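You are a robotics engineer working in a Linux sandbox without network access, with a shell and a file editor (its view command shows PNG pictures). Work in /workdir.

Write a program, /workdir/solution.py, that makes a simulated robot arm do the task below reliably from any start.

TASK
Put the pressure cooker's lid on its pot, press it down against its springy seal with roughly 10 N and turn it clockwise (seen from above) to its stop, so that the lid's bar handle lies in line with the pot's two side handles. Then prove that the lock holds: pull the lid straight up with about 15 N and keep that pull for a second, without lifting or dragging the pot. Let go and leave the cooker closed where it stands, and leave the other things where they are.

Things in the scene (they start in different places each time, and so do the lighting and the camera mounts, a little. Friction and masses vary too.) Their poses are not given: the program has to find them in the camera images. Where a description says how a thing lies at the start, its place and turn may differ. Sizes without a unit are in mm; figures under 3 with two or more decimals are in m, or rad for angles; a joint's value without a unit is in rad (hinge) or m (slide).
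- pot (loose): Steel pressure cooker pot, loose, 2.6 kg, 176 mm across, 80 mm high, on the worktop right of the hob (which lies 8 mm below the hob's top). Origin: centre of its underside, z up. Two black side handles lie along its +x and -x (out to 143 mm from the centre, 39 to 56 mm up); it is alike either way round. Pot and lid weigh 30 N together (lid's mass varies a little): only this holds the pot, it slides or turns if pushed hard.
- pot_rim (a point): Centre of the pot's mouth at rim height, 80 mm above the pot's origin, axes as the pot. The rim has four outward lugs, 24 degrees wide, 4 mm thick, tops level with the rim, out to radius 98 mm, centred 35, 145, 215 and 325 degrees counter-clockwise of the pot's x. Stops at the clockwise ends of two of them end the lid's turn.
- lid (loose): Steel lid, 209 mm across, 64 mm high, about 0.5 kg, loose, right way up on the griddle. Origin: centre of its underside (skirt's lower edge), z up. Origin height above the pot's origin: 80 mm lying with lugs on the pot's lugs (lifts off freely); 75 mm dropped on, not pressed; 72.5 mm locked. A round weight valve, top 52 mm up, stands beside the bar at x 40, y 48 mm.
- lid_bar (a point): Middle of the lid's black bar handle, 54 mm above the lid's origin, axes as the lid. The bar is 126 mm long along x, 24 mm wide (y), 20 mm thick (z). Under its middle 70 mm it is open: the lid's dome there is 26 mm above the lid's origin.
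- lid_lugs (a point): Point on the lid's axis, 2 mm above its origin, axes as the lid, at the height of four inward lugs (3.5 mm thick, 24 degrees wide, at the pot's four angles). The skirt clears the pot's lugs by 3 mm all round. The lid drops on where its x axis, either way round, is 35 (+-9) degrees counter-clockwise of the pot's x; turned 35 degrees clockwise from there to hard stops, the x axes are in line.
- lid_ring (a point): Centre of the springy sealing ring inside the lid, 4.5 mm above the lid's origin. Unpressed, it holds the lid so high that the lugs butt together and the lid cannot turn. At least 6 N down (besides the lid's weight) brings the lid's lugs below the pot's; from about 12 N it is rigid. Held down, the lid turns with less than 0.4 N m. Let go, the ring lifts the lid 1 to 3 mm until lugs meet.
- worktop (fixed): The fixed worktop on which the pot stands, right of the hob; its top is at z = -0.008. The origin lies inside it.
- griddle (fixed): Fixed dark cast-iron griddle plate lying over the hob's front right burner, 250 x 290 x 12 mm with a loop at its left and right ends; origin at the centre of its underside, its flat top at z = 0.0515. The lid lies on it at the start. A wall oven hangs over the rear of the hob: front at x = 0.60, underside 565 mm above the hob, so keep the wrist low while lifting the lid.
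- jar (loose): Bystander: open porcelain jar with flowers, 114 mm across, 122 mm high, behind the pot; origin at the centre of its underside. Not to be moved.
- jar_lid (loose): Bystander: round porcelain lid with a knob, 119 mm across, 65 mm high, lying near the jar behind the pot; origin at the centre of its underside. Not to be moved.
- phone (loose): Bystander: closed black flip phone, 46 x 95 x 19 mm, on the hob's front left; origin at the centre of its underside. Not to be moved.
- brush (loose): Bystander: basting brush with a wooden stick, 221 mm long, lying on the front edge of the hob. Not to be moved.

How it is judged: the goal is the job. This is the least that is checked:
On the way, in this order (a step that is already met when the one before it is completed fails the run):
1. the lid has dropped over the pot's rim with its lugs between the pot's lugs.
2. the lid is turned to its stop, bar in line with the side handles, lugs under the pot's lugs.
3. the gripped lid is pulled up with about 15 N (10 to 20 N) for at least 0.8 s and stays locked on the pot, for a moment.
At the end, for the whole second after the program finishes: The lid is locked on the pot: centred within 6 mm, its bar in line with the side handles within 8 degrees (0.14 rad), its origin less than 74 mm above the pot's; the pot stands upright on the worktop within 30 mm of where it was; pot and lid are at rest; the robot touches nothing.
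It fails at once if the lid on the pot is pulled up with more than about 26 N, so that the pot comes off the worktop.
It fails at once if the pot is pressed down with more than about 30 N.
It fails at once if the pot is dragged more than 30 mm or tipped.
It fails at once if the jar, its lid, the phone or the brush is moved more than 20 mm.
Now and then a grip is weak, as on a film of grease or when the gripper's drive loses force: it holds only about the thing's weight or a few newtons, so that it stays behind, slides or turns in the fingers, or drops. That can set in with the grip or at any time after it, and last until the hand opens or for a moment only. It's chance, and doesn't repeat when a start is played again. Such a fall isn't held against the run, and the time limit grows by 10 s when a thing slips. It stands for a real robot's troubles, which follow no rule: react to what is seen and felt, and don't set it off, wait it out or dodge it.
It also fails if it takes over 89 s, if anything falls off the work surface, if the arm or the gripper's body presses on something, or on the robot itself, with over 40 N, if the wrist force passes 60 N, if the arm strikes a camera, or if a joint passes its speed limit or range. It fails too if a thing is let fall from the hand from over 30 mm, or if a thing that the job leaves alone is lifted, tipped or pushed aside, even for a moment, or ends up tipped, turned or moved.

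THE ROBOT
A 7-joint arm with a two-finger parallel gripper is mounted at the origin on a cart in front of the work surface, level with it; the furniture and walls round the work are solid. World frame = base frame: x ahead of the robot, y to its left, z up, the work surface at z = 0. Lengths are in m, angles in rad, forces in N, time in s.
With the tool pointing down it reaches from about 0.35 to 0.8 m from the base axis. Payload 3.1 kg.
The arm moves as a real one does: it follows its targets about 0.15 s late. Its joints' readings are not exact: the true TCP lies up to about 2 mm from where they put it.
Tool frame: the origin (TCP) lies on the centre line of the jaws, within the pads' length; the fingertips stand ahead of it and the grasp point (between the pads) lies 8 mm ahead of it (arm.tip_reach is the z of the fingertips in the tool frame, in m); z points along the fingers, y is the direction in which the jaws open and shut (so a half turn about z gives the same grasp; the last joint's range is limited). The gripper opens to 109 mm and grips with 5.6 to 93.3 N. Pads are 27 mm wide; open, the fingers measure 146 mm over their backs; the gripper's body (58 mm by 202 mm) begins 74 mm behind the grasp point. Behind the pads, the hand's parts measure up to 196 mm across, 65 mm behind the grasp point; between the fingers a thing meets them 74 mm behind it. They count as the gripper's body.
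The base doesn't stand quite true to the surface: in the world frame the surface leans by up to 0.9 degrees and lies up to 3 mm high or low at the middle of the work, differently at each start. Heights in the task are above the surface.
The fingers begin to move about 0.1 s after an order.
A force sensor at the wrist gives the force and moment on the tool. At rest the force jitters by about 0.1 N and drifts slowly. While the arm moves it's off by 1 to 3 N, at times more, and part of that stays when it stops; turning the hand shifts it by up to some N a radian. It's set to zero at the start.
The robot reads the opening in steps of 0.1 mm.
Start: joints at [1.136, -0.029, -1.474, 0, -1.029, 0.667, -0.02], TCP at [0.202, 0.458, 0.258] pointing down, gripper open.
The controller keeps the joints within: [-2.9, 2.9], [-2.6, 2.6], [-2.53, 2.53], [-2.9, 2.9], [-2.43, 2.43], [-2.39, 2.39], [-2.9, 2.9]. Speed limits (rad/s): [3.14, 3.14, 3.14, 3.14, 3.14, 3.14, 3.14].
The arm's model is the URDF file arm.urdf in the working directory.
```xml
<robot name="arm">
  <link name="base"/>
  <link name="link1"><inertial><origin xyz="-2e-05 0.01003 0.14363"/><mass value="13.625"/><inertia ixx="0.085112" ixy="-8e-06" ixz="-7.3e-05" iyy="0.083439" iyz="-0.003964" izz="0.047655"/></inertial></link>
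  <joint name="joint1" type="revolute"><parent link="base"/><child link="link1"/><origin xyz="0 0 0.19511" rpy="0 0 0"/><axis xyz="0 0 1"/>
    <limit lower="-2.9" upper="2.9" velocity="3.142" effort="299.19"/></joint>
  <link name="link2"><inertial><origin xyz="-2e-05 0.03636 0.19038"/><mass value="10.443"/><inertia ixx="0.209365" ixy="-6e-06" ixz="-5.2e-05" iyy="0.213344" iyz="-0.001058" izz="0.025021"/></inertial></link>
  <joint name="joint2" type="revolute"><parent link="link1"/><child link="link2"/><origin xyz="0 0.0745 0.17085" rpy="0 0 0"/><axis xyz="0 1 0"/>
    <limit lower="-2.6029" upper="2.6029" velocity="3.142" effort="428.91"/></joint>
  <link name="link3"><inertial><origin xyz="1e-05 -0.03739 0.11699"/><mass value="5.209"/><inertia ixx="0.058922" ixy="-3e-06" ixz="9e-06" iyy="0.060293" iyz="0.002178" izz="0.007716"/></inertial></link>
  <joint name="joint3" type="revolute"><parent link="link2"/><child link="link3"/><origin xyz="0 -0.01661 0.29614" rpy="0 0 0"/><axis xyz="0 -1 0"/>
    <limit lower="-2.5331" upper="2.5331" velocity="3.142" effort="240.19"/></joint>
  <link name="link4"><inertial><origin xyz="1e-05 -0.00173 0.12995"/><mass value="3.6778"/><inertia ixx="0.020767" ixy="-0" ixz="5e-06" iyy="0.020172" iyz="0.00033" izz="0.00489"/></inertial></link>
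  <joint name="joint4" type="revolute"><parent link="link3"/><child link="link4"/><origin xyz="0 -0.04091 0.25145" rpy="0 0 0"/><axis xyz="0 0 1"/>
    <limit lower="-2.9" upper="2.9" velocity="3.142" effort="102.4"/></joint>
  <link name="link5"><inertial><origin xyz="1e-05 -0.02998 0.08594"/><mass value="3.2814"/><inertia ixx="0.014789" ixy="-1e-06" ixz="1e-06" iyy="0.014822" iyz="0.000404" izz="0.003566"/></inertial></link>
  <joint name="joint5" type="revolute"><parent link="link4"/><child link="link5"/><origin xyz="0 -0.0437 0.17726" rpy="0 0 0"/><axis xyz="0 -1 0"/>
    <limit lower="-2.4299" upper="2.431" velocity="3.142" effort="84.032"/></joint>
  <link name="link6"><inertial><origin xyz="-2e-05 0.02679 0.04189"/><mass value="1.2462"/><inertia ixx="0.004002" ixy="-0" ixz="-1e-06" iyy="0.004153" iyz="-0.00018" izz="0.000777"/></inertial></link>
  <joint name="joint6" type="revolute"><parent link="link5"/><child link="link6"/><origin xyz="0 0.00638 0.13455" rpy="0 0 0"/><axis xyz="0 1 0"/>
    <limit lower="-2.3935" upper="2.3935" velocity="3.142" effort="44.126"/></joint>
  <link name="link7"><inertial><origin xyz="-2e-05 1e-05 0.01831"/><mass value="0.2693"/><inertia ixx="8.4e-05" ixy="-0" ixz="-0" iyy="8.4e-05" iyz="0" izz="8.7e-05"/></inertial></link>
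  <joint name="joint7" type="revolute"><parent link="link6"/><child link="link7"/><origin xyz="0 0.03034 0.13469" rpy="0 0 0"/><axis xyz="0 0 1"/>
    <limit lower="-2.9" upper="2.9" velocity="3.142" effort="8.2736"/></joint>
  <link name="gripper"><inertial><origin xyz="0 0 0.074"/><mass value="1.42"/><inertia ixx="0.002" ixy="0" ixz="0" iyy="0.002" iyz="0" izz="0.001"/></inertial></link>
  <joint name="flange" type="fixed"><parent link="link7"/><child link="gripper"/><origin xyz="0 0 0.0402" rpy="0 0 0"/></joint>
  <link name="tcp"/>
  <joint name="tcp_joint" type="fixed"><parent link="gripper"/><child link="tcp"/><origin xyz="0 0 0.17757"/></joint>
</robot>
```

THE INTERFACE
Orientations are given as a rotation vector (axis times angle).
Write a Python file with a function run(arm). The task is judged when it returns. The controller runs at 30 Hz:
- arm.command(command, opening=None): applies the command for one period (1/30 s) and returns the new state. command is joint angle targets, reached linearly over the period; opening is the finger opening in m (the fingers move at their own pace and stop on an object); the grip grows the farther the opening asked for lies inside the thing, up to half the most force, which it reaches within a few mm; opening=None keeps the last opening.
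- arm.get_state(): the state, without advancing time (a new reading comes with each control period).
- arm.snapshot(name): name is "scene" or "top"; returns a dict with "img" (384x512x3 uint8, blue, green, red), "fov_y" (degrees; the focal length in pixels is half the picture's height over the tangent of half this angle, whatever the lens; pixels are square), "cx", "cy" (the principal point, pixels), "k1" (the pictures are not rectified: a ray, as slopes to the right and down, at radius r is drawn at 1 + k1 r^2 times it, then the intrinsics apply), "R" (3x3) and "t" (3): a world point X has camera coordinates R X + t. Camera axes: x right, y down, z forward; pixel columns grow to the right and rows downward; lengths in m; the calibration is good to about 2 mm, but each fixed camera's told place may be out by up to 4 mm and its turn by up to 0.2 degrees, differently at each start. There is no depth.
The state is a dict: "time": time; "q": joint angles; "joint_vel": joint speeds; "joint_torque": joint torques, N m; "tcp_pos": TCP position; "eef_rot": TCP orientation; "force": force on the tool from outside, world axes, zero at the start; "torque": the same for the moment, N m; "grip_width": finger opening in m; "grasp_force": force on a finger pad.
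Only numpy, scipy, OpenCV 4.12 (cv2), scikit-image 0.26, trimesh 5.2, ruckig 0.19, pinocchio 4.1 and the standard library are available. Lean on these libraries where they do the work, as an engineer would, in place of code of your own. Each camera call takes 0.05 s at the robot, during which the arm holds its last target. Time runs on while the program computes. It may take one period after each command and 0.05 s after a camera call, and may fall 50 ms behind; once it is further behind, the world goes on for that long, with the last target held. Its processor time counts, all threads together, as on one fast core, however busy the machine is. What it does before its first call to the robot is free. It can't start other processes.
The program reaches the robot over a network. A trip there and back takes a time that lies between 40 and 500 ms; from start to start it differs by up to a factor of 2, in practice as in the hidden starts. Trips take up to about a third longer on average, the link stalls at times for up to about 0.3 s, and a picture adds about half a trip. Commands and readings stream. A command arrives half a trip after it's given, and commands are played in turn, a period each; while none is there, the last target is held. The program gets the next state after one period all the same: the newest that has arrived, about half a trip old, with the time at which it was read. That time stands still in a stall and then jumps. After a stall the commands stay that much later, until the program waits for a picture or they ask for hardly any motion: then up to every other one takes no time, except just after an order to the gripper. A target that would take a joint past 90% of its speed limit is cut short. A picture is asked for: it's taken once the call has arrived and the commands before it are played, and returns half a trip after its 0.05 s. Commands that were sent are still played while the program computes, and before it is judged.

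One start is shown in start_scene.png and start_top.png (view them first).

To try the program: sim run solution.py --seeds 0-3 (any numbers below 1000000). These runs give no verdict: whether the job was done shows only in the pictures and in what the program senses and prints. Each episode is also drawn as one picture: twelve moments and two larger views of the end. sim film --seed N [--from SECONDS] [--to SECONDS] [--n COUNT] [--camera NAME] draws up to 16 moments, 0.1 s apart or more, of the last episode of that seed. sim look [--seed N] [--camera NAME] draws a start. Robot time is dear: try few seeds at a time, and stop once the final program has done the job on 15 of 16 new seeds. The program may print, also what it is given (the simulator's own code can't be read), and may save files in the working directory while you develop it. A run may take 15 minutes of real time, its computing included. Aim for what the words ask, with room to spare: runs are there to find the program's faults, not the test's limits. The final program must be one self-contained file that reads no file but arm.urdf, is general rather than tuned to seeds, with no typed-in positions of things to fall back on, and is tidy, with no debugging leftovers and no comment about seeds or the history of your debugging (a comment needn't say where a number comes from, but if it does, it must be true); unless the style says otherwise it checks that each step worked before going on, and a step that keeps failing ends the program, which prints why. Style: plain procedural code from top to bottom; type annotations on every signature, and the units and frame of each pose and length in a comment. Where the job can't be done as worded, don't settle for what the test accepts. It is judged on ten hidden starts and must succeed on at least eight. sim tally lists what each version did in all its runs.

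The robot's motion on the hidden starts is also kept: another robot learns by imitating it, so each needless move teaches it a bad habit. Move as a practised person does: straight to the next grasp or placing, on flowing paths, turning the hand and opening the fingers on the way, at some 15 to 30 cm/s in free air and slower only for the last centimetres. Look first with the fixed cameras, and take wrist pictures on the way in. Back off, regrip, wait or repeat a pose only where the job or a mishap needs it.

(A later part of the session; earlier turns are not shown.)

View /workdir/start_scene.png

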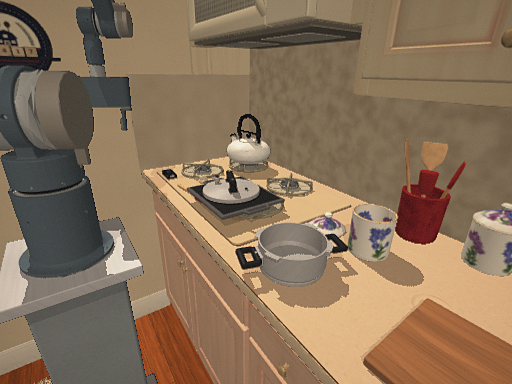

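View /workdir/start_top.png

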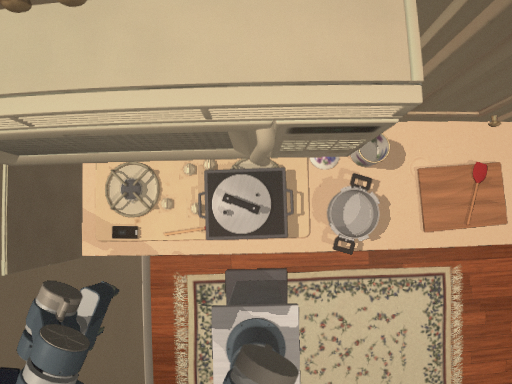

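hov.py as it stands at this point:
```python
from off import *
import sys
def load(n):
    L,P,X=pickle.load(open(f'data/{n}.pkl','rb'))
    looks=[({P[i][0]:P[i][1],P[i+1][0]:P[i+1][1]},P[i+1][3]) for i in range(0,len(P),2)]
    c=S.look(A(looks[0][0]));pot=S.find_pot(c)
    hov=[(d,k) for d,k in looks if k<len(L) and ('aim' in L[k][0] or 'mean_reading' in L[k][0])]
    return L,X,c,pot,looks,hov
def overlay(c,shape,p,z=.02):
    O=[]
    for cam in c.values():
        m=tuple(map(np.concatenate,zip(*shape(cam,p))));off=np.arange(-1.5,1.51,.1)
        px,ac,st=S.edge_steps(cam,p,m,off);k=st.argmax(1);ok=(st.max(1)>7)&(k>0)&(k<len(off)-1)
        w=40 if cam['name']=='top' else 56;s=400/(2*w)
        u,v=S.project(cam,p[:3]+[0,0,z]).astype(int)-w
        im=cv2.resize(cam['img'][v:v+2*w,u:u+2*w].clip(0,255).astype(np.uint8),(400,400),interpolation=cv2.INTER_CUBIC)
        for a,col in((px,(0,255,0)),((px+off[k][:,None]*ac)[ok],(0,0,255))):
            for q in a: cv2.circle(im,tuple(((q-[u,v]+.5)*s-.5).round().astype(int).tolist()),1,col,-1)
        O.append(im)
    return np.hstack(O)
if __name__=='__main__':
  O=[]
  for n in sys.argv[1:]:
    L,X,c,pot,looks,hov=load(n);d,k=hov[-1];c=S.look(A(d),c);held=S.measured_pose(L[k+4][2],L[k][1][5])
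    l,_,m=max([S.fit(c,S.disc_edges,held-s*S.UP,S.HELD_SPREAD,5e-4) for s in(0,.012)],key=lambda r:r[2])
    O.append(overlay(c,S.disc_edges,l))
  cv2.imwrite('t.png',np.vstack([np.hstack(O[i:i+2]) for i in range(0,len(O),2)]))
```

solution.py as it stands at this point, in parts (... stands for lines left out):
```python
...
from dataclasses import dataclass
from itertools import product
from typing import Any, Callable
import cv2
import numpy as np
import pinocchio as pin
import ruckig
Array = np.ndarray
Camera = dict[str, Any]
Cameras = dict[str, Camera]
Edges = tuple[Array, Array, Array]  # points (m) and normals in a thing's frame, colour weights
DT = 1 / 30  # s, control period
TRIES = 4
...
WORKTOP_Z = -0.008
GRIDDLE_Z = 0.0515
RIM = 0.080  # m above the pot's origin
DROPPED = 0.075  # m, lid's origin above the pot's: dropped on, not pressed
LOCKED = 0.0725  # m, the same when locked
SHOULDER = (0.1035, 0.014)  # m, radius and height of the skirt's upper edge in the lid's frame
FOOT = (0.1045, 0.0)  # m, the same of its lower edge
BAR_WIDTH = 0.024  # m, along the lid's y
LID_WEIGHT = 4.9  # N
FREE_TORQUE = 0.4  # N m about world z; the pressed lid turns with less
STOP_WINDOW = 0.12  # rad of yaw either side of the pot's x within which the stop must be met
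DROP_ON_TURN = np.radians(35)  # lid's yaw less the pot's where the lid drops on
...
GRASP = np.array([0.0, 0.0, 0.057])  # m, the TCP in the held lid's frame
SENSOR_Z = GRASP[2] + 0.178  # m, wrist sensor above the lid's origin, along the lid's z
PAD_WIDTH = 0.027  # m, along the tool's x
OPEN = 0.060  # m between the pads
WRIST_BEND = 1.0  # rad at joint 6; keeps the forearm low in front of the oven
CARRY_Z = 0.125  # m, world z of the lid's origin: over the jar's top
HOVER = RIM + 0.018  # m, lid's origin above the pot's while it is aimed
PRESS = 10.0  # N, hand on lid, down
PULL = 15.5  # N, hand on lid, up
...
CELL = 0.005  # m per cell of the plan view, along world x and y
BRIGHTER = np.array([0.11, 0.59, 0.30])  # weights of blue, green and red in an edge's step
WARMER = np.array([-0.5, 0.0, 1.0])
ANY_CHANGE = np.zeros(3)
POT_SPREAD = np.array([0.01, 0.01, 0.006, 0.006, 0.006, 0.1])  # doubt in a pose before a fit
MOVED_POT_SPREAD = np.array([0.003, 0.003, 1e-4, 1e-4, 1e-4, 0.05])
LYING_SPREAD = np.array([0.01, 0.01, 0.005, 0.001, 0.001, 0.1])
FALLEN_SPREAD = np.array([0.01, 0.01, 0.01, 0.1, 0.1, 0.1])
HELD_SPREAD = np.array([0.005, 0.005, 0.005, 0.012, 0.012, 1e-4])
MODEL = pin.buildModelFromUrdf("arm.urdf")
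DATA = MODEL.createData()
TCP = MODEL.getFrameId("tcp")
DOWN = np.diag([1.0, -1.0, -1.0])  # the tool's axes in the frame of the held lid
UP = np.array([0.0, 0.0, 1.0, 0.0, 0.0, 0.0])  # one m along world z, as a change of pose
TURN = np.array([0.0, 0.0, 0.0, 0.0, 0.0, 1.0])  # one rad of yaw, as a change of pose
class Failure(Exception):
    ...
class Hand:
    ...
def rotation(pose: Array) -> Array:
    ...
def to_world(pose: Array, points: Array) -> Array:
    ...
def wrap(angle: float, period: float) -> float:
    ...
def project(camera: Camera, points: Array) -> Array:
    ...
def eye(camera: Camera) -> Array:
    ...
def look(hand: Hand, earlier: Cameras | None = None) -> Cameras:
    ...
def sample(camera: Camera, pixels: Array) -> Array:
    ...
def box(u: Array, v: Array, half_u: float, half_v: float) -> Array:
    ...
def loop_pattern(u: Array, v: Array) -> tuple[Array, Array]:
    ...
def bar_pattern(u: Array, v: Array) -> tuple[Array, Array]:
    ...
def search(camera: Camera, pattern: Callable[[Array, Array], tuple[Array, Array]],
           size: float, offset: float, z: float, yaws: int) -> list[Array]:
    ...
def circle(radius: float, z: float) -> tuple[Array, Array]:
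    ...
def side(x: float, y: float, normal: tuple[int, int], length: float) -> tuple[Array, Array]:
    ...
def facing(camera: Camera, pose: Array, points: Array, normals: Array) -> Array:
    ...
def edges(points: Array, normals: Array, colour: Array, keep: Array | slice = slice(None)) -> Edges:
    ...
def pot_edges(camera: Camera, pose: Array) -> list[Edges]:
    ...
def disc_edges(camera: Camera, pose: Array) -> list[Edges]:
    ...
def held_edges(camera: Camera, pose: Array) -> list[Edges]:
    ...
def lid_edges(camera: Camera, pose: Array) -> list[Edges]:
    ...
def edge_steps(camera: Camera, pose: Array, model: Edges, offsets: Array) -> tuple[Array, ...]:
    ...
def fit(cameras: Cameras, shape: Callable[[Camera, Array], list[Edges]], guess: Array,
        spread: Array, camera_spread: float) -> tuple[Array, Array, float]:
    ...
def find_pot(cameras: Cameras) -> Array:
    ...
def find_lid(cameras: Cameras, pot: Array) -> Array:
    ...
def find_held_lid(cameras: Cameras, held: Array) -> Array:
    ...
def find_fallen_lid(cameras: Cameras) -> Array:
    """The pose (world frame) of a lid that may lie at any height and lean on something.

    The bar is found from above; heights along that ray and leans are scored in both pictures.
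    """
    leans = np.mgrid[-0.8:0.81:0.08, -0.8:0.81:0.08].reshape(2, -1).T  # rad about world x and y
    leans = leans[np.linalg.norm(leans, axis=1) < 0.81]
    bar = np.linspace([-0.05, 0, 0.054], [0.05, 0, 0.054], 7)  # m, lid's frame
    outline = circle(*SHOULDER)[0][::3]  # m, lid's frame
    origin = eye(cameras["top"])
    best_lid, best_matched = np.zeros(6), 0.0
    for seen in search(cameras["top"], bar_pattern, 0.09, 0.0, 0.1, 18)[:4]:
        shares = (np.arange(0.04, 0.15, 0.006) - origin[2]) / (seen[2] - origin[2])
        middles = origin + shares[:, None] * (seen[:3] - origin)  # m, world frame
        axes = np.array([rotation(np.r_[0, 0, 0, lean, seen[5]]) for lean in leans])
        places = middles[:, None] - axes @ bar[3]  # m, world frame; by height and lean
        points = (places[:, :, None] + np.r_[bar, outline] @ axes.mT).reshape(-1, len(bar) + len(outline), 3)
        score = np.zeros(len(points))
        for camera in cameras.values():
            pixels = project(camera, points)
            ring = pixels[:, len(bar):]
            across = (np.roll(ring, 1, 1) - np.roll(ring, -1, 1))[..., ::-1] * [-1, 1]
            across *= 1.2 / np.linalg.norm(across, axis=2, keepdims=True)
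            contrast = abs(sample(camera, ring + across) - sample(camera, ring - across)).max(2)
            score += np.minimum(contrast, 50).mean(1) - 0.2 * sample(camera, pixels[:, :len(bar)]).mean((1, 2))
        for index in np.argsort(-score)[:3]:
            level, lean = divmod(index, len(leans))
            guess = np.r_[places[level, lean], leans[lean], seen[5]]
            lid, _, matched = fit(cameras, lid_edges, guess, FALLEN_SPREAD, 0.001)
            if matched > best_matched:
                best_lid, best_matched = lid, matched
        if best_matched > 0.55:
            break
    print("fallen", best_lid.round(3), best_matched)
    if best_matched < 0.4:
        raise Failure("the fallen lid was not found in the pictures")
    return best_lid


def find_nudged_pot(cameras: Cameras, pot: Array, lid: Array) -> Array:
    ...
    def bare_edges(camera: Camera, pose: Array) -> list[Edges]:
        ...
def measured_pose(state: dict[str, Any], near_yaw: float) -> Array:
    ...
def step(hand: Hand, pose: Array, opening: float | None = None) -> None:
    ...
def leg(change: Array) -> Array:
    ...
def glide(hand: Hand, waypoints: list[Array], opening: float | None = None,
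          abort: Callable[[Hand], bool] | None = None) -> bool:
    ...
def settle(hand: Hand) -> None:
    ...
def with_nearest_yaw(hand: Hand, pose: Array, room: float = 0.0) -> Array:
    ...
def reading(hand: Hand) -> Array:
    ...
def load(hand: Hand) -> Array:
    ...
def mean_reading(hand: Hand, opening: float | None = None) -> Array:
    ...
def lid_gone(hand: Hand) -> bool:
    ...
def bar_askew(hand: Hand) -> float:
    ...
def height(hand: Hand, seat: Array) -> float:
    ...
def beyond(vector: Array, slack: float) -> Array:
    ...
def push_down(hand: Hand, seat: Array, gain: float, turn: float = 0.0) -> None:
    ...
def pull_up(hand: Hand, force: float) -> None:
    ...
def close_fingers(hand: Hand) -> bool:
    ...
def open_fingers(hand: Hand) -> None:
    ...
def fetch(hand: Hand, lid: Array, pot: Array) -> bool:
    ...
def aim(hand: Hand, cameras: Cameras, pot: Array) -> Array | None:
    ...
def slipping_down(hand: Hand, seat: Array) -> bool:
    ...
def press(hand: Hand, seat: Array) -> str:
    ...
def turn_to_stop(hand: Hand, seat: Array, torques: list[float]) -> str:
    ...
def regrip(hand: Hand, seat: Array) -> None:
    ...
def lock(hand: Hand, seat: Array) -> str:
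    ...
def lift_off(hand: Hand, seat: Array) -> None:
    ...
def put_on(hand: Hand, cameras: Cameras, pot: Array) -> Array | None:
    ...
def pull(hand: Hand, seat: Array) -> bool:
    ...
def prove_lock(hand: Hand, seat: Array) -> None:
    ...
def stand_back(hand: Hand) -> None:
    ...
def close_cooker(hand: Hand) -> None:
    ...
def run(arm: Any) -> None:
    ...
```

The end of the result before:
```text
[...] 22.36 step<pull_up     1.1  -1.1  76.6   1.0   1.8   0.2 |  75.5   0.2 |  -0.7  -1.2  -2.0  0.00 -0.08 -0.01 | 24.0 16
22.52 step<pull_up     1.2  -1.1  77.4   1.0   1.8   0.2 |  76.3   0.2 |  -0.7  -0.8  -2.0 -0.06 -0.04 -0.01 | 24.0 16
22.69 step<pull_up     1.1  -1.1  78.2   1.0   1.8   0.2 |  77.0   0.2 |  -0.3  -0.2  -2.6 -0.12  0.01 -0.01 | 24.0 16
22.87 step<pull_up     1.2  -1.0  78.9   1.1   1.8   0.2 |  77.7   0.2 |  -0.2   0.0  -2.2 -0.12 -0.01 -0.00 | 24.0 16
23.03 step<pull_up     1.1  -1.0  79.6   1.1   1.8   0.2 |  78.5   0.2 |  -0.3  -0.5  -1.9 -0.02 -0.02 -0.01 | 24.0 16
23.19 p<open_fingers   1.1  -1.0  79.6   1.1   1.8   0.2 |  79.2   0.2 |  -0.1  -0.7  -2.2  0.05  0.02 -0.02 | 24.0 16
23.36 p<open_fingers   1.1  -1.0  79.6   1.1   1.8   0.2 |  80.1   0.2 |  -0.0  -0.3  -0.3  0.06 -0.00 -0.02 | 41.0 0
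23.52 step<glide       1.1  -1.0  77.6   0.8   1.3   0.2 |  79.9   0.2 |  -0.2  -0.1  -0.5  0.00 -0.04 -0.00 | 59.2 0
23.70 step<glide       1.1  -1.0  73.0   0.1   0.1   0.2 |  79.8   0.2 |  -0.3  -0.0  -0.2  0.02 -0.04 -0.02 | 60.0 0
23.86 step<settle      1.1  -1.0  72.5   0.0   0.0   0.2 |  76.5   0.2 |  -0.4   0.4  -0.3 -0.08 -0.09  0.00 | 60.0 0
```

```bash
cd /workdir; cat > fl.py <<'E'
from hov import *
O=[]
for n in sys.argv[1:]:
    L,X,c,pot,looks,hov=load(n);c=S.look(A(looks[1][0]),c)
    t=time.time();l=S.find_fallen_lid(c);print(n,l*1e3,round(time.time()-t,2));O.append(overlay(c,S.lid_edges,l))
for i in range(4):
    c=S.look(A(pickle.load(open(f'data/s{i}.pkl','rb'))[0]));pot=S.find_pot(c);print((S.find_fallen_lid(c)-S.find_lid(c,pot))*1e3)
O+=O[:len(O)%2]
cv2.imwrite('t.png',np.vstack([np.hstack(O[i:i+2]) for i in range(0,len(O),2)]))
E
python fl.py dr0 dr1 dr2 dr3 sl4
```

View /workdir/t.png

```text
fallen [ 0.5 -0.2  0.   0.3  0.   0.4] 0.6521739130434783
dr0 [ 514.3 -241.4   24.9  300.    14.8  368.6] 0.23
fallen [ 0.5 -0.3  0.  -0.2 -0.1  1.4] 0.5180180180180181
dr1 [ 494.6 -276.5   42.1 -244.9  -62.4 1427.1] 0.6
fallen [ 0.5 -0.3  0.  -0.5  0.   0.1] 0.625
dr2 [ 471.4 -302.5   43.9 -490.4   31.4   54.6] 0.21
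fallen [ 0.5 -0.4  0.1 -0.  -0.   0.9] 0.7302904564315352
dr3 [ 491.1 -435.7   65.3  -25.9  -12.5  855.9] 0.23
fallen [ 0.5  0.   0.1  0.1 -0.   1.8] 0.7702702702702703
sl4 [ 504.6    7.6   56.8   52.8   -3.2 1780.2] 0.23
fallen [0.5 0.1 0.1 0.  0.  1. ] 0.9099099099099099
[-0.1  0.2  0.1  8.   4.4 -1.6]
fallen [ 0.5 -0.   0.1  0.   0.   1.9] 0.8693693693693694
[ 0.2  0.5 -0.1 11.7  1.2 -3.1]
fallen [ 0.5  0.   0.1  0.  -0.   1.2] 0.8603603603603603
[ 0.2  0.3  0.1  7.5 -1.5 -2.8]
fallen [ 0.5 -0.   0.   0.  -0.   1.9] 0.8693693693693694
[ 0.3  0.3 -0.4  1.3 -5.1  0.1]
```

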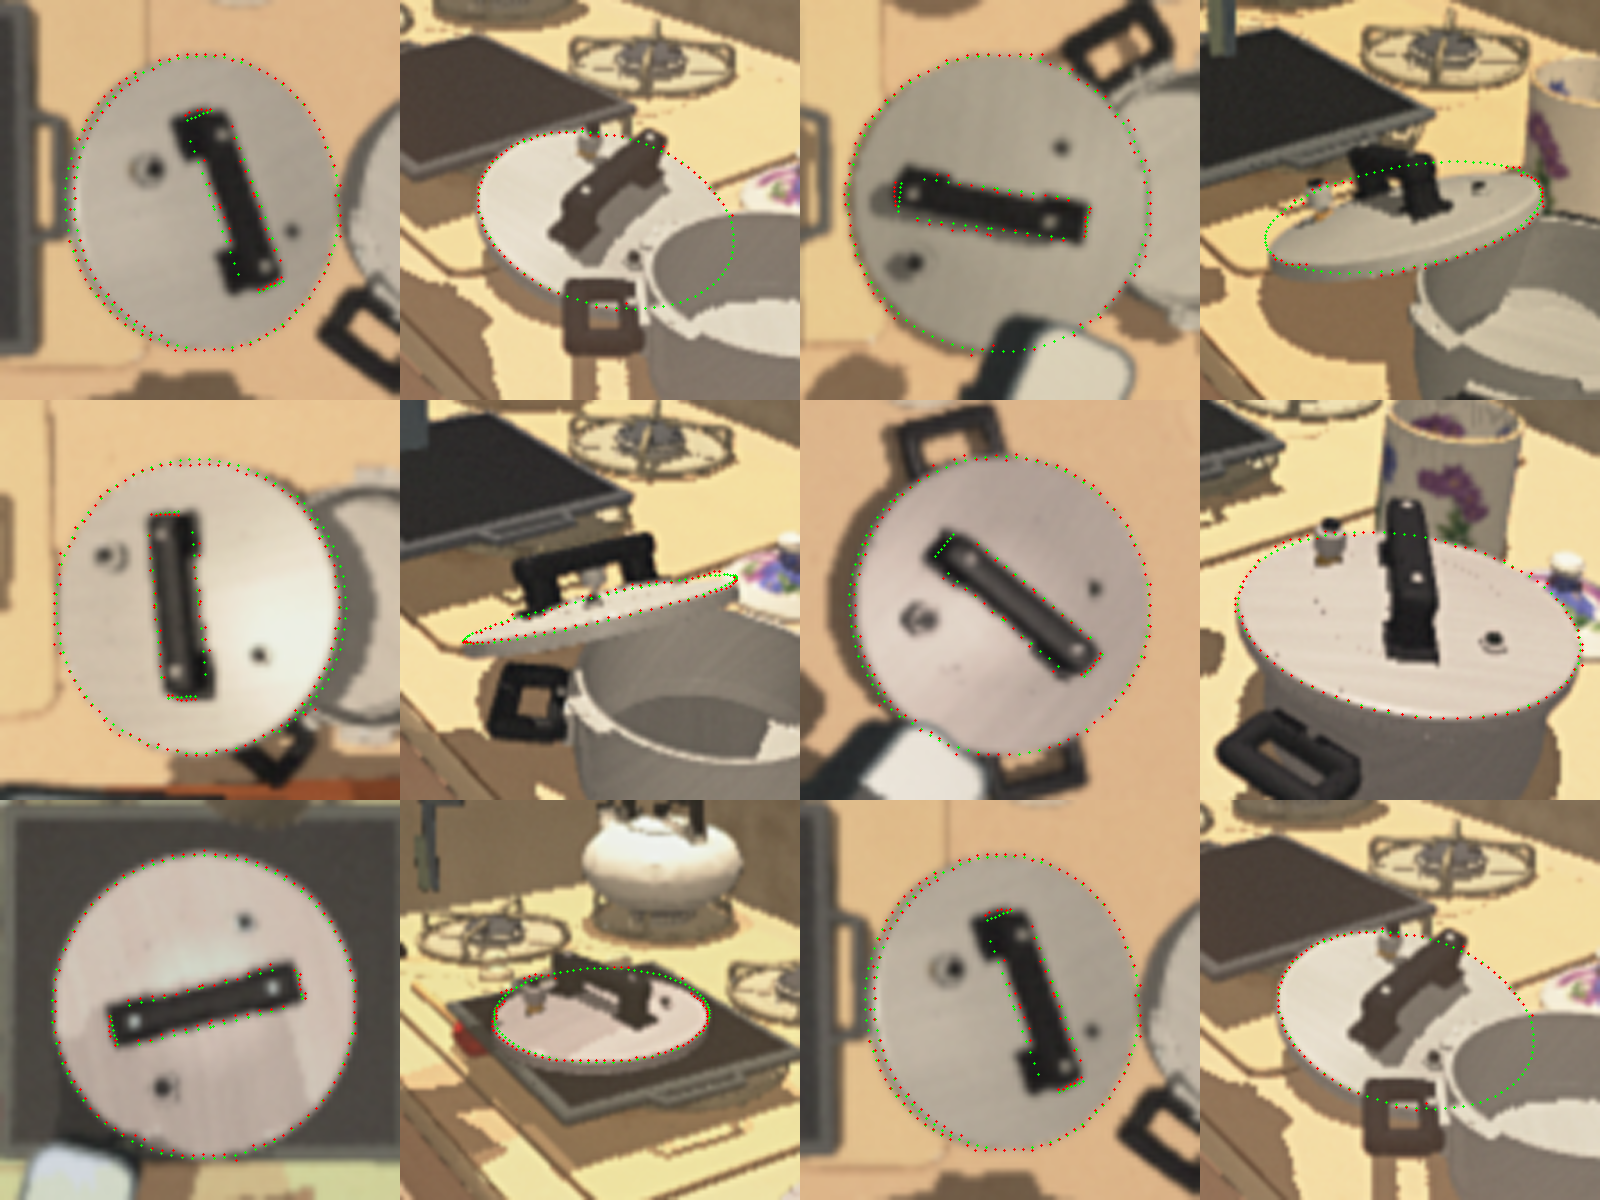

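```bash
cd /workdir; sed -i 's/np.argsort(-score)\[:3\]/np.argsort(-score)[:14]/' solution.py; python fl.py dr0 dr1 dr2 dr3 sl4 | grep -v '^\['| head -10; cat solution.py
```

```text
fallen [ 0.5 -0.2  0.   0.3  0.   0.4] 0.6796875
dr0 [ 514.6 -241.3   24.3  301.7   16.8  351.2] 0.43
fallen [ 0.5 -0.3  0.  -0.4 -0.   1.4] 0.5569620253164557
dr1 [ 494.6 -279.1   40.  -378.8  -31.7 1406.7] 0.39
fallen [ 0.5 -0.3  0.  -0.5  0.   0.1] 0.6680672268907563
dr2 [ 471.4 -302.3   44.  -489.1   29.7   53.4] 0.36
fallen [ 0.5 -0.4  0.1 -0.  -0.   0.9] 0.7882882882882883
dr3 [ 491.1 -435.9   65.   -30.7  -12.1  853.2] 0.37
fallen [0.5 0.  0.1 0.  0.  1.8] 0.8738738738738738
sl4 [ 504.7    7.    52.9    4.2    4.4 1770.3] 0.36
"""Put the pressure cooker's lid on, lock it, and prove the lock with a pull.

Units are m, rad, s, N and N m.  A "pose" is [x, y, z, tilt_x, tilt_y, yaw] in the world
frame: a place, a turn about z, and then a lean about the world's x and y.  The hand's pose
is that of a lid held by the middle of its bar, so the hand turns about the lid's origin.
"""
from dataclasses import dataclass
from itertools import product
from typing import Any, Callable

import cv2
import numpy as np
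import pinocchio as pin
import ruckig

Array = np.ndarray
Camera = dict[str, Any]
Cameras = dict[str, Camera]
Edges = tuple[Array, Array, Array]  # points (m) and normals in a thing's frame, colour weights

DT = 1 / 30  # s, control period
TRIES = 4

# The things; heights are in m along world z, unless said otherwise.
WORKTOP_Z = -0.008
GRIDDLE_Z = 0.0515
RIM = 0.080  # m above the pot's origin
DROPPED = 0.075  # m, lid's origin above the pot's: dropped on, not pressed
LOCKED = 0.0725  # m, the same when locked
SHOULDER = (0.1035, 0.014)  # m, radius and height of the skirt's upper edge in the lid's frame
FOOT = (0.1045, 0.0)  # m, the same of its lower edge
BAR_WIDTH = 0.024  # m, along the lid's y
LID_WEIGHT = 4.9  # N
FREE_TORQUE = 0.4  # N m about world z; the pressed lid turns with less
STOP_WINDOW = 0.12  # rad of yaw either side of the pot's x within which the stop must be met
DROP_ON_TURN = np.radians(35)  # lid's yaw less the pot's where the lid drops on

# The hand.
GRASP = np.array([0.0, 0.0, 0.057])  # m, the TCP in the held lid's frame
SENSOR_Z = GRASP[2] + 0.178  # m, wrist sensor above the lid's origin, along the lid's z
PAD_WIDTH = 0.027  # m, along the tool's x
OPEN = 0.060  # m between the pads
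WRIST_BEND = 1.0  # rad at joint 6; keeps the forearm low in front of the oven
CARRY_Z = 0.125  # m, world z of the lid's origin: over the jar's top
HOVER = RIM + 0.018  # m, lid's origin above the pot's while it is aimed
PRESS = 10.0  # N, hand on lid, down
PULL = 15.5  # N, hand on lid, up

# Vision.
CELL = 0.005  # m per cell of the plan view, along world x and y
BRIGHTER = np.array([0.11, 0.59, 0.30])  # weights of blue, green and red in an edge's step
WARMER = np.array([-0.5, 0.0, 1.0])
ANY_CHANGE = np.zeros(3)
POT_SPREAD = np.array([0.01, 0.01, 0.006, 0.006, 0.006, 0.1])  # doubt in a pose before a fit
MOVED_POT_SPREAD = np.array([0.003, 0.003, 1e-4, 1e-4, 1e-4, 0.05])
LYING_SPREAD = np.array([0.01, 0.01, 0.005, 0.001, 0.001, 0.1])
FALLEN_SPREAD = np.array([0.01, 0.01, 0.01, 0.1, 0.1, 0.1])
HELD_SPREAD = np.array([0.005, 0.005, 0.005, 0.012, 0.012, 1e-4])

MODEL = pin.buildModelFromUrdf("arm.urdf")
DATA = MODEL.createData()
TCP = MODEL.getFrameId("tcp")
DOWN = np.diag([1.0, -1.0, -1.0])  # the tool's axes in the frame of the held lid
UP = np.array([0.0, 0.0, 1.0, 0.0, 0.0, 0.0])  # one m along world z, as a change of pose
TURN = np.array([0.0, 0.0, 0.0, 0.0, 0.0, 1.0])  # one rad of yaw, as a change of pose


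class Failure(Exception):
    """A step has kept failing, and the program ends."""


@dataclass
class Hand:
    arm: Any
    q: Array  # rad, last joint targets
    pose: Array  # last pose commanded, world frame
    state: dict[str, Any]  # newest reading
    zero: Array  # N and N m, world axes: the sensor's reading when it bears no load
    sag: float = 0.0  # m along world z by which the lid has slid down in the fingers
    fresh: bool = True  # whether the reading is newer than the one before


# ---------------------------------------------------------------- geometry

def rotation(pose: Array) -> Array:
    """The axes of a pose, in the world frame."""
    return pin.exp3(np.array([pose[3], pose[4], 0.0])) @ pin.exp3(np.array([0.0, 0.0, pose[5]]))


def to_world(pose: Array, points: Array) -> Array:
    """Points (m) in the frame of a pose, taken to the world frame."""
    return points @ rotation(pose).T + pose[:3]


def wrap(angle: float, period: float) -> float:
    """The angle (rad) less whole periods, as near to zero as can be."""
    return (angle + period / 2) % period - period / 2


def project(camera: Camera, points: Array) -> Array:
    """The pixels at which world points (m) are drawn."""
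    local = points @ camera["R"].T + camera["t"]
    slopes = local[..., :2] / local[..., 2:]
    slopes = slopes * (1 + camera["k1"] * (slopes ** 2).sum(-1, keepdims=True))
    focal = camera["img"].shape[0] / 2 / np.tan(np.radians(camera["fov_y"]) / 2)
    return slopes * focal + [camera["cx"], camera["cy"]]


def eye(camera: Camera) -> Array:
    """The camera's place (m) in the world frame."""
    return -camera["R"].T @ camera["t"]


# ---------------------------------------------------------------- vision: search

def look(hand: Hand, earlier: Cameras | None = None) -> Cameras:
    """Take both pictures, keeping the corrected camera places of an earlier look."""
    cameras = {}
    for name in ("top", "scene"):
        camera = dict(hand.arm.snapshot(name), name=name)
        camera["img"] = cv2.GaussianBlur(camera["img"].astype(np.float32), (0, 0), 0.6)
        if earlier:
            camera["t"] = earlier[name]["t"]
        cameras[name] = camera
    return cameras


def sample(camera: Camera, pixels: Array) -> Array:
    """The colours at a two-dimensional array of pixels."""
    return cv2.remap(camera["img"], pixels.astype(np.float32), None, cv2.INTER_LINEAR,
                     borderMode=cv2.BORDER_REPLICATE)


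def box(u: Array, v: Array, half_u: float, half_v: float) -> Array:
    """How much of each cell at (u, v) a centred rectangle covers; m, in the thing's frame."""
    return np.clip(0.5 - np.maximum(abs(u) - half_u, abs(v) - half_v) / CELL, 0, 1)


def loop_pattern(u: Array, v: Array) -> tuple[Array, Array]:
    """Brightness and weight of a side handle; u, v in m from its middle, in the pot's axes."""
    return box(u, v, 0.011, 0.024) - box(u, v, 0.022, 0.037), box(u, v, 0.028, 0.045)


def bar_pattern(u: Array, v: Array) -> tuple[Array, Array]:
    """Brightness and weight of the black bar on the lid; u, v in m in the lid's frame."""
    return -box(u, v, 0.063, 0.014), 1.0 * (np.hypot(u, v) < 0.085)


def search(camera: Camera, pattern: Callable[[Array, Array], tuple[Array, Array]],
           size: float, offset: float, z: float, yaws: int) -> list[Array]:
    """Level poses at world height z (m) where a pattern matches, the best first, one per yaw.

    The pattern reaches out to `size` m and must show at both +-`offset` m along the pose's x.
    """
    x, y = np.mgrid[0.25:0.75:CELL, -0.7:0.3:CELL]  # m, world frame: the counter within reach
    plan = sample(camera, project(camera, np.dstack([x, y, np.full_like(x, z)])))
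    plan = np.sqrt(plan.max(2))
    cells = round(size / CELL)
    dx, dy = np.mgrid[-cells:cells + 1, -cells:cells + 1] * CELL
    matches = []
    for yaw in np.arange(yaws) * np.pi / yaws:
        cos, sin = np.cos(yaw), np.sin(yaw)
        shade, weight = pattern(dx * cos + dy * sin, dy * cos - dx * sin)
        weight = weight / weight.sum()
        shade = shade - (shade * weight).sum()
        shade = shade / np.sqrt((shade ** 2 * weight).sum())
        variance = cv2.filter2D(plan ** 2, -1, weight) - cv2.filter2D(plan, -1, weight) ** 2
        score = cv2.filter2D(plan, -1, shade * weight) / np.sqrt(variance + 1.0)
        shifts = [np.array([[1, 0, k * sin], [0, 1, k * cos]]) for k in (offset / CELL, -offset / CELL)]
        score = np.minimum(*(cv2.warpAffine(score, shift, score.shape[::-1]) for shift in shifts))
        cell = np.unravel_index(score.argmax(), score.shape)
        matches.append((score[cell], np.array([x[cell], y[cell], z, 0, 0, yaw])))
    return [pose for _, pose in sorted(matches, key=lambda match: -match[0])]


# ---------------------------------------------------------------- vision: edge models

def circle(radius: float, z: float) -> tuple[Array, Array]:
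    """Points (m) and outward normals of a circle about the z of a thing's frame."""
    angles = np.radians(np.arange(0, 360, 4))
    normals = np.c_[np.cos(angles), np.sin(angles), np.zeros(len(angles))]
    return normals * radius + [0, 0, z], normals


def side(x: float, y: float, normal: tuple[int, int], length: float) -> tuple[Array, Array]:
    """Points (m) and normals of a straight edge about (x, y, 0) in a thing's frame."""
    along = np.linspace(-0.4, 0.4, 7)[:, None] * length * np.array([normal[1], normal[0], 0])
    return along + [x, y, 0], np.tile([*normal, 0.0], (len(along), 1))


def facing(camera: Camera, pose: Array, points: Array, normals: Array) -> Array:
    """Cosine between each normal and the way to the camera; points (m) in the pose's frame."""
    rays = (eye(camera) - pose[:3]) @ rotation(pose) - points
    return (rays * normals).sum(1) / np.linalg.norm(rays, axis=1)


def edges(points: Array, normals: Array, colour: Array, keep: Array | slice = slice(None)) -> Edges:
    """Edge points (m, a thing's frame) at which the colour changes so along the normal."""
    return points[keep], normals[keep], np.tile(colour, (len(points[keep]), 1))


def pot_edges(camera: Camera, pose: Array) -> list[Edges]:
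    """The bright rim against the darker walls and, from above, the handles (m, pot's frame)."""
    inner, normals = circle(0.0839, RIM)
    outer, _ = circle(0.0877, RIM)
    towards = facing(camera, pose, outer, normals)
    off_lugs = abs(np.arcsin(abs(normals[:, 1])) - np.radians(35)) > np.radians(15)
    found = [edges(inner, normals, BRIGHTER, towards < -0.1),
             edges(outer, -normals, BRIGHTER, (towards > 0.1) & off_lugs)]
    if camera["name"] == "top":
        for end in (-1, 1):
            for points, normals in (side(end * 0.142, 0, (end, 0), 0.073),
                                    side(end * 0.121, 0.0366, (0, 1), 0.04),
                                    side(end * 0.121, -0.0366, (0, -1), 0.04)):
                points[:, 2] = np.where(facing(camera, pose, points, normals) > 0, 0.043, 0.053)
                found.append(edges(points, normals, BRIGHTER))
    return found


def disc_edges(camera: Camera, pose: Array) -> list[Edges]:
    """The lid's shoulder and, from above, the foot of its skirt (m, lid's frame)."""
    shoulder, normals = circle(*SHOULDER)
    towards = facing(camera, pose, shoulder, normals)
    found = [edges(shoulder, -normals, BRIGHTER, towards > 0.1),
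             edges(shoulder, normals, ANY_CHANGE, towards <= 0.1)]
    if camera["name"] == "top":
        found.append(edges(circle(*FOOT)[0], normals, WARMER, towards > 0.1))
    return found


def held_edges(camera: Camera, pose: Array) -> list[Edges]:
    """The lid's disc and, from the side, the foot of its hanging skirt (m, lid's frame)."""
    found = disc_edges(camera, pose)
    if camera["name"] == "scene":
        foot, normals = circle(*FOOT)
        found.append(edges(foot, normals, ANY_CHANGE, facing(camera, pose, foot, normals) > 0.2))
    return found


def lid_edges(camera: Camera, pose: Array) -> list[Edges]:
    """The lid's disc and, from above, the outline of its bar and posts (m, lid's frame)."""
    found = disc_edges(camera, pose)
    if camera["name"] == "top":
        for end in (-1, 1):
            for points, normals in (side(end * 0.063, 0, (end, 0), BAR_WIDTH),
                                    side(0.025, end * 0.013, (0, end), 0.06),
                                    side(-0.025, end * 0.013, (0, end), 0.06)):
                points[:, 2] = np.where(facing(camera, pose, points, normals) > 0, 0.044, 0.06)
                found.append(edges(points, normals, BRIGHTER))
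    return found


# ---------------------------------------------------------------- vision: fitting

def edge_steps(camera: Camera, pose: Array, model: Edges, offsets: Array) -> tuple[Array, ...]:
    """Pixels and picture normals of the edges, and the colour step at each offset (pixels)."""
    points, normals, colours = model
    pixels = project(camera, to_world(pose, points))
    along = project(camera, to_world(pose, points + 1e-4 * normals[:, [1, 0, 2]] * [-1, 1, 0]))
    across = (along - pixels)[:, ::-1] * [-1, 1]
    across /= np.linalg.norm(across, axis=1, keepdims=True)
    line = pixels[:, None] + offsets[None, :, None] * across[:, None]
    half = 0.5 * across[:, None]
    change = sample(camera, line + half) - sample(camera, line - half)
    steps = np.where(colours.any(1, keepdims=True), (change * colours[:, None]).sum(2),
                     np.sqrt((change ** 2).mean(2)))
    return pixels, across, steps


def fit(cameras: Cameras, shape: Callable[[Camera, Array], list[Edges]], guess: Array,
        spread: Array, camera_spread: float) -> tuple[Array, Array, float]:
    """Lay an edge model on both pictures, by reweighted Gauss-Newton steps.

    Returns the pose (world frame), the shift (m, world axes) by which each camera sees the
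    thing displaced, and the share of the edge points that were matched.
    """
    start = np.r_[guess, np.zeros(3 * len(cameras))]
    prior = np.diag(1 / np.r_[spread, np.full(3 * len(cameras), camera_spread)])
    models = [tuple(map(np.concatenate, zip(*shape(camera, guess)))) for camera in cameras.values()]
    values = start.copy()
    for reach in (4.0, 4.0, 3.0, 2.0, 1.5, 1.2, 1.2, 1.2):  # pixels
        offsets = np.arange(-reach, reach + 0.01, 0.1)
        rows, errors, matched = [prior], [prior @ (start - values)], []
        for index, (camera, model) in enumerate(zip(cameras.values(), models)):
            if not len(model[0]):
                continue
            shift = slice(6 + 3 * index, 9 + 3 * index)
            pose = values[:6] + np.r_[values[shift], 0, 0, 0]
            pixels, across, steps = edge_steps(camera, pose, model, offsets)
            peak = steps.argmax(1)
            valid = (steps.max(1) > 7) & (peak > 0) & (peak < len(offsets) - 1)
            error = offsets[peak]
            jacobian = np.zeros((len(error), len(values)))
            for axis, nudge in enumerate(np.eye(6) * 1e-5):
                moved = project(camera, to_world(pose + nudge, model[0]))
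                jacobian[:, axis] = ((moved - pixels) * across).sum(1) / 1e-5
            jacobian[:, shift] = jacobian[:, :3]
            weight = valid / np.sqrt(1 + (3 * error / reach) ** 2) / 0.4
            rows.append(jacobian * weight[:, None])
            errors.append(error * weight)
            matched.append(valid & (abs(error) < 0.6))
        values += np.linalg.lstsq(np.vstack(rows), np.concatenate(errors), rcond=None)[0]
< truncated lines 313-448 >
...).calculate(limits, profile)
    times = np.linspace(0, profile.duration, int(profile.duration / DT) + 2)
    return np.diff([profile.at_time(time)[0][0] for time in times])[:, None] * change / length


def glide(hand: Hand, waypoints: list[Array], opening: float | None = None,
          abort: Callable[[Hand], bool] | None = None) -> bool:
    """Flow through poses (world frame), rounding the corners; brake and say False on abort."""
    changes, previous = np.zeros((0, 6)), hand.pose
    for waypoint in waypoints:
        more = leg(waypoint - previous)
        overlap = min(14, len(changes) // 2, len(more) // 2)  # periods
        changes = np.vstack([changes, np.zeros((len(more) - overlap, 6))])
        changes[-len(more):] += more
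        previous = waypoint
    for change in changes:
        step(hand, hand.pose + change, opening)
        if abort and abort(hand):
            for share in np.linspace(1, 0, 9)[1:]:
                step(hand, hand.pose + share * change)
            return False
    return True


def settle(hand: Hand) -> None:
    """Hold the target until the arm has caught up with it."""
    for _ in range(30):
        lag = np.linalg.norm(measured_pose(hand.state, hand.pose[5])[:3] - hand.pose[:3])  # m
        if lag < 0.0015:
            return
        step(hand, hand.pose)


def with_nearest_yaw(hand: Hand, pose: Array, room: float = 0.0) -> Array:
    """The pose (world frame), turned by half turns to suit joint 7 with `room` rad clockwise."""
    swing = np.arctan2(pose[1], pose[0]) - np.arctan2(hand.pose[1], hand.pose[0])
    turn = wrap(pose[5] - hand.pose[5] - swing / 2, np.pi)
    joint7 = hand.q[6] + swing / 2 - turn
    turn += np.pi * (int(joint7 + room > 2.6) - int(joint7 < -2.6))
    return np.r_[pose[:5], hand.pose[5] + swing / 2 + turn]


# ---------------------------------------------------------------- touch

def reading(hand: Hand) -> Array:
    """Force (N) and moment about the lid's origin (N m) at the wrist sensor, in world axes."""
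    force = np.asarray(hand.state["force"])
    return np.r_[force, hand.state["torque"] + np.cross([0, 0, SENSOR_Z], force)]


def load(hand: Hand) -> Array:
    """Force (N) and moment about the lid's origin (N m) of the lid on the hand, in world axes."""
    return reading(hand) - hand.zero


def mean_reading(hand: Hand, opening: float | None = None) -> Array:
    """The sensor's reading (N and N m, world axes) over a few periods at rest."""
    readings = []
    for _ in range(5):
        step(hand, hand.pose, opening)
        readings.append(reading(hand))
    return np.mean(readings, axis=0)


def lid_gone(hand: Hand) -> bool:
    """Whether the fingers have closed on nothing."""
    return hand.state["grip_width"] < BAR_WIDTH - 0.006


def bar_askew(hand: Hand) -> float:
    """The angle (rad) by which the bar has turned in the fingers and pried them apart."""
    return max(hand.state["grip_width"] - BAR_WIDTH, 0.0) / PAD_WIDTH


def height(hand: Hand, seat: Array) -> float:
    """The height (m, world z) of the held lid's origin above the pot's, as the joints tell it."""
    return measured_pose(hand.state, hand.pose[5])[2] - seat[2]


def beyond(vector: Array, slack: float) -> Array:
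    """The part of a vector that is longer than the slack."""
    return vector * max(0.0, 1 - slack / (np.linalg.norm(vector) + 1e-9))


def push_down(hand: Hand, seat: Array, gain: float, turn: float = 0.0) -> None:
    """One period of pressing, at `gain` m/s per N that is lacking, and turning by `turn` rad.

    The hand gives way to side forces and tipping moments, so that the lid lies flat and free.
    """
    pose = hand.pose + turn * TURN
    if hand.fresh:
        felt = load(hand)
        speed = np.clip(gain * (felt[2] - PRESS), -0.012, 0.012)  # m/s
        lowest = seat[2] + height(hand, seat) - 0.0045  # m; bounds the force despite the delay
        pose[2] = max(pose[2] + speed * DT, min(pose[2], lowest))
        pose[:2] += np.clip(5e-4 * beyond(felt[:2], 2.0), -0.003, 0.003) * DT
        pose[3:5] += np.clip(0.025 * beyond(felt[3:5], 0.1), -0.02, 0.02) * DT
        pose[3:5] = np.clip(pose[3:5], seat[3:5] - 0.03, seat[3:5] + 0.03)
    step(hand, pose)


def pull_up(hand: Hand, force: float) -> None:
    """One period of pulling straight up with `force` N.

    The arm's servo builds up its pull for as long as the target lies above the hand, so the
    target leads the measured pose only by as much as force is lacking.
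    """
    give = np.array([1e-4, 1e-4, 1.2e-4, 5e-4, 5e-4, 5e-3])  # m per N and rad per N m
    lead = give * (load(hand) + force * UP)
    lead[2] = np.clip(lead[2], -0.002, 0.0013 + 1e-4 * max(load(hand)[2], 0.0))  # m
    target = measured_pose(hand.state, hand.pose[5]) + lead
    most = np.array([0.004, 0.004, 0.01, 0.015, 0.015, 0.02]) * DT  # m and rad per period
    step(hand, hand.pose + np.clip(target - hand.pose, -most, most))


# ---------------------------------------------------------------- the steps of the job

def close_fingers(hand: Hand) -> bool:
    """Zero the sensor and close the fingers; say whether the bar lies between them."""
    hand.zero = mean_reading(hand, 0.0)
    widths = []
    for _ in range(60):
        step(hand, hand.pose, 0.0)
        if hand.fresh:
            widths.append(hand.state["grip_width"])
        if len(widths) > 2 and widths[-1] < BAR_WIDTH + 0.01 and np.ptp(widths[-3:]) < 3e-4:
            break
    return abs(hand.state["grip_width"] - BAR_WIDTH) < 0.005


def open_fingers(hand: Hand) -> None:
    """Open the fingers until they are clear of the bar."""
    for _ in range(60):
        step(hand, hand.pose, OPEN)
        if hand.state["grip_width"] > BAR_WIDTH + 0.012:
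            return
    raise Failure("the fingers do not open")


def fetch(hand: Hand, lid: Array, pot: Array) -> bool:
    """Grasp the lid and carry it over the pot (poses in the world frame); say if it is there."""
    grasp = with_nearest_yaw(hand, lid)
    above = grasp + np.r_[0.05 * rotation(grasp)[:, 2], 0, 0, 0]
    glide(hand, [above, grasp], OPEN)
    settle(hand)
    if not close_fingers(hand):
        open_fingers(hand)
        return False
    hover = with_nearest_yaw(hand, pot + HOVER * UP + DROP_ON_TURN * TURN, DROP_ON_TURN + 0.2)
    lifted = np.r_[min(grasp[0], pot[0]), grasp[1], CARRY_Z, pot[3:5], grasp[5]]
    return glide(hand, [lifted, np.r_[hover[:2], CARRY_Z, hover[3:]], hover], abort=lid_gone)


def aim(hand: Hand, cameras: Cameras, pot: Array) -> Array | None:
    """Bring the lid just over the rim; the seat (world frame), or None if the lid is lost.

    The seat is the hand's pose that would lay the lid's frame on the pot's.  Lid and pot are
    compared in the same cameras, so the cameras' errors and the arm's cancel.
    """
    settle(hand)
    cameras = look(hand, cameras)
    hanging = mean_reading(hand)
    if lid_gone(hand) or hanging[2] > hand.zero[2] - 0.3 * LID_WEIGHT:
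        return None
    hand.zero = hanging + LID_WEIGHT * UP
    held = measured_pose(hand.state, hand.pose[5])
    lid = find_held_lid(cameras, held)
    hand.sag = max(held[2] - lid[2] - 0.004, 0.0)  # less what the cameras may be out by
    seat = np.r_[held[:3] + to_world(pot, GRASP) - to_world(lid, GRASP), pot[3:5],
                 held[5] + wrap(pot[5] - held[5], np.pi)]
    gap = 0.001 + FOOT[0] * np.linalg.norm(lid[3:5] - pot[3:5])  # m, over the rim
    return seat if glide(hand, [seat + (RIM + gap) * UP + DROP_ON_TURN * TURN], abort=lid_gone) else None


def slipping_down(hand: Hand, seat: Array) -> bool:
    """Whether the fingers have slid down the bar, or the bar has turned in them."""
    return height(hand, seat) < LOCKED - 0.007 or bar_askew(hand) > 0.1


def press(hand: Hand, seat: Array) -> str:
    """Lower the lid by touch and press it on its seal: "done", "slipped", "lost" or "jammed"."""
    for _ in range(round(8 / DT)):
        push_down(hand, seat, 8e-4)
        if lid_gone(hand):
            return "lost"
        if slipping_down(hand, seat):
            return "slipped"
        if load(hand)[2] > PRESS - 1.5:
            print("press", hand.state["time"], height(hand, seat), load(hand).round(2))
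            return "done" if height(hand, seat) < DROPPED else "jammed"
    return "slipped"


def turn_to_stop(hand: Hand, seat: Array, torques: list[float]) -> str:
    """Turn the pressed lid clockwise until it meets its stop: "done", "slipped" or "jammed".

    The pot turns along under little more torque than the lid needs, so the stop is felt as
    a rise over the torque of free turning, and the last degrees are taken slowly.  `torques`
    (N m about world z) gathers what is felt, over all the grips of one turn.
    """
    start, rate = hand.pose[5], 0.0
    for _ in range(round(10 / DT)):
        to_go = hand.pose[5] - seat[5]  # rad
        wanted = np.clip(3.5 * (to_go - 0.015), 0.04, 0.5) if load(hand)[2] > PRESS - 3 else 0.0
        rate += np.clip(wanted - rate, -2.0 * DT, 1.2 * DT)
        push_down(hand, seat, 4e-4, -rate * DT)
        if slipping_down(hand, seat) or lid_gone(hand):
            return "slipped"
        reached = measured_pose(hand.state, hand.pose[5])[5]
        left = reached - seat[5]  # rad
        if left < -STOP_WINDOW:
            break
        if hand.fresh and start - reached > 0.02:
            torques.append(load(hand)[5])
        if len(torques) < 3:
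            continue
        free = min(np.median(torques), FREE_TORQUE)
        if min(torques[-3:]) > free + (0.08 if left < STOP_WINDOW / 2 else 0.18):
            print("stop", hand.state["time"], np.degrees(left).round(2), height(hand, seat), round(free, 2), load(hand).round(2))
            if left < STOP_WINDOW:
                return "done"
            seat[5] -= reached - hand.pose[5]  # the pot is taken along until the hand halts
            break
    return "jammed"


def regrip(hand: Hand, seat: Array) -> None:
    """Take the bar afresh after a slip, the lid lying on the pot; seat is in the world frame."""
    print("The grip slipped: taking the bar again.")
    reached = measured_pose(hand.state, hand.pose[5])[5]
    yaw = reached + min(bar_askew(hand), 0.3)
    open_fingers(hand)
    rest = LOCKED if yaw - seat[5] < DROP_ON_TURN - np.radians(11) else DROPPED
    seat[2] -= hand.sag
    hand.sag = 0.0
    glide(hand, [np.r_[hand.pose[:2], seat[2] + rest, seat[3:5], yaw]])
    settle(hand)
    if not close_fingers(hand):
        raise Failure("the bar could not be taken again on the pot")


def lock(hand: Hand, seat: Array) -> str:
    """Press the lid and turn it to its stop: "done", "lost" or "jammed"."""
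    torques: list[float] = []
    for _ in range(TRIES):
        outcome = press(hand, seat)
        if outcome == "done":
            outcome = turn_to_stop(hand, seat, torques)
        if outcome != "slipped":
            return outcome
        regrip(hand, seat)
    raise Failure("the grip keeps slipping while the lid is pressed and turned")


def lift_off(hand: Hand, seat: Array) -> None:
    """Turn a jammed lid back and lift it to hover, too gently to take the pot along."""
    glide(hand, [np.r_[hand.pose[:5], seat[5] + DROP_ON_TURN]])
    for _ in range(round(6 / DT)):
        pull_up(hand, PULL)
        if height(hand, seat) > RIM:
            glide(hand, [seat + HOVER * UP + DROP_ON_TURN * TURN])
            return
    raise Failure("the lid is stuck on the pot and will neither turn nor lift")


def put_on(hand: Hand, cameras: Cameras, pot: Array) -> Array | None:
    """Put the hovering lid on and lock it; the seat (world frame), or None if the lid is lost."""
    pot = pot.copy()
    for _ in range(TRIES):
        seat = aim(hand, cameras, pot)
        if seat is None:
            return None
        outcome = lock(hand, seat)
        if outcome != "jammed":
            return seat if outcome == "done" else None
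        print("The lid is not seated: lifting it to aim again.")
        contact = np.array([-load(hand)[4], load(hand)[3]])  # towards the side that is caught
        pot[:2] += 0.003 * contact / max(np.linalg.norm(contact), 0.3)
        pot[5] = seat[5]
        lift_off(hand, seat)
    raise Failure("the lid will not go down over the pot's rim and turn")


def pull(hand: Hand, seat: Array) -> bool:
    """Pull the locked lid up for a second and ease off; say whether lock and grip both held."""
    trim = 0.5  # N asked for on top, against the friction in the joints
    since, held = np.inf, False  # s, when the force came within its band
    for _ in range(round(8 / DT)):
        pull_up(hand, PULL + trim)
        if height(hand, seat) > LOCKED + 0.006 or lid_gone(hand):
            break
        lack = PULL + load(hand)[2]  # N
        if hand.fresh and lack < 4.0:
            trim = np.clip(trim + 0.8 * lack * DT, -3.0, 4.0)
        since = min(since, hand.state["time"]) if abs(lack) < 2.0 else np.inf
        held = hand.state["time"] - since >= 1.0
        if held:
            print("pull", hand.state["time"], height(hand, seat), load(hand).round(2))
            break
    for _ in range(round(3 / DT)):
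        if load(hand)[2] > -6.0:
            break
        pull_up(hand, -3.0)
    return held


def prove_lock(hand: Hand, seat: Array) -> None:
    """Pull on the lid, with a new grip if it slips; seat is in the world frame."""
    for _ in range(TRIES):
        if pull(hand, seat):
            return
        regrip(hand, seat)
    raise Failure("the lid does not hold against the pull")


def stand_back(hand: Hand) -> None:
    """Take the empty hand up and towards the base, out of both cameras' way."""
    raised = np.r_[hand.pose[:2], max(hand.pose[2], 0.14), 0, 0, hand.pose[5]]
    aside = np.r_[0.34, min(hand.pose[1] + 0.2, 0.2), 0.16, raised[3:]]
    glide(hand, [raised, aside], OPEN)
    settle(hand)


def close_cooker(hand: Hand) -> None:
    """The whole job, from the first look to letting go."""
    cameras = look(hand)
    pot = find_pot(cameras)
    lid = find_lid(cameras, pot)
    for _ in range(TRIES):
        seat = put_on(hand, cameras, pot) if fetch(hand, lid, pot) else None
        if seat is not None:
            break
        print("The lid is not in the hand: looking for it.")
        stand_back(hand)
        cameras = look(hand, cameras)
        lid = find_fallen_lid(cameras)
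        pot = find_nudged_pot(cameras, pot, lid)
    else:
        raise Failure("the lid could not be carried to the pot")
    prove_lock(hand, seat)
    open_fingers(hand)
    glide(hand, [hand.pose + 0.07 * UP])
    print("The lid is locked and has held the pull.", load(hand).round(2))


def run(arm: Any) -> None:
    """Close the cooker, or print why that could not be done."""
    cv2.setNumThreads(1)
    state = arm.get_state()
    hand = Hand(arm, np.array(state["q"]), measured_pose(state, 0.0), state, np.zeros(6))
    try:
        close_cooker(hand)
    except Failure as failure:
        print(f"Stopped: {failure}.")
```

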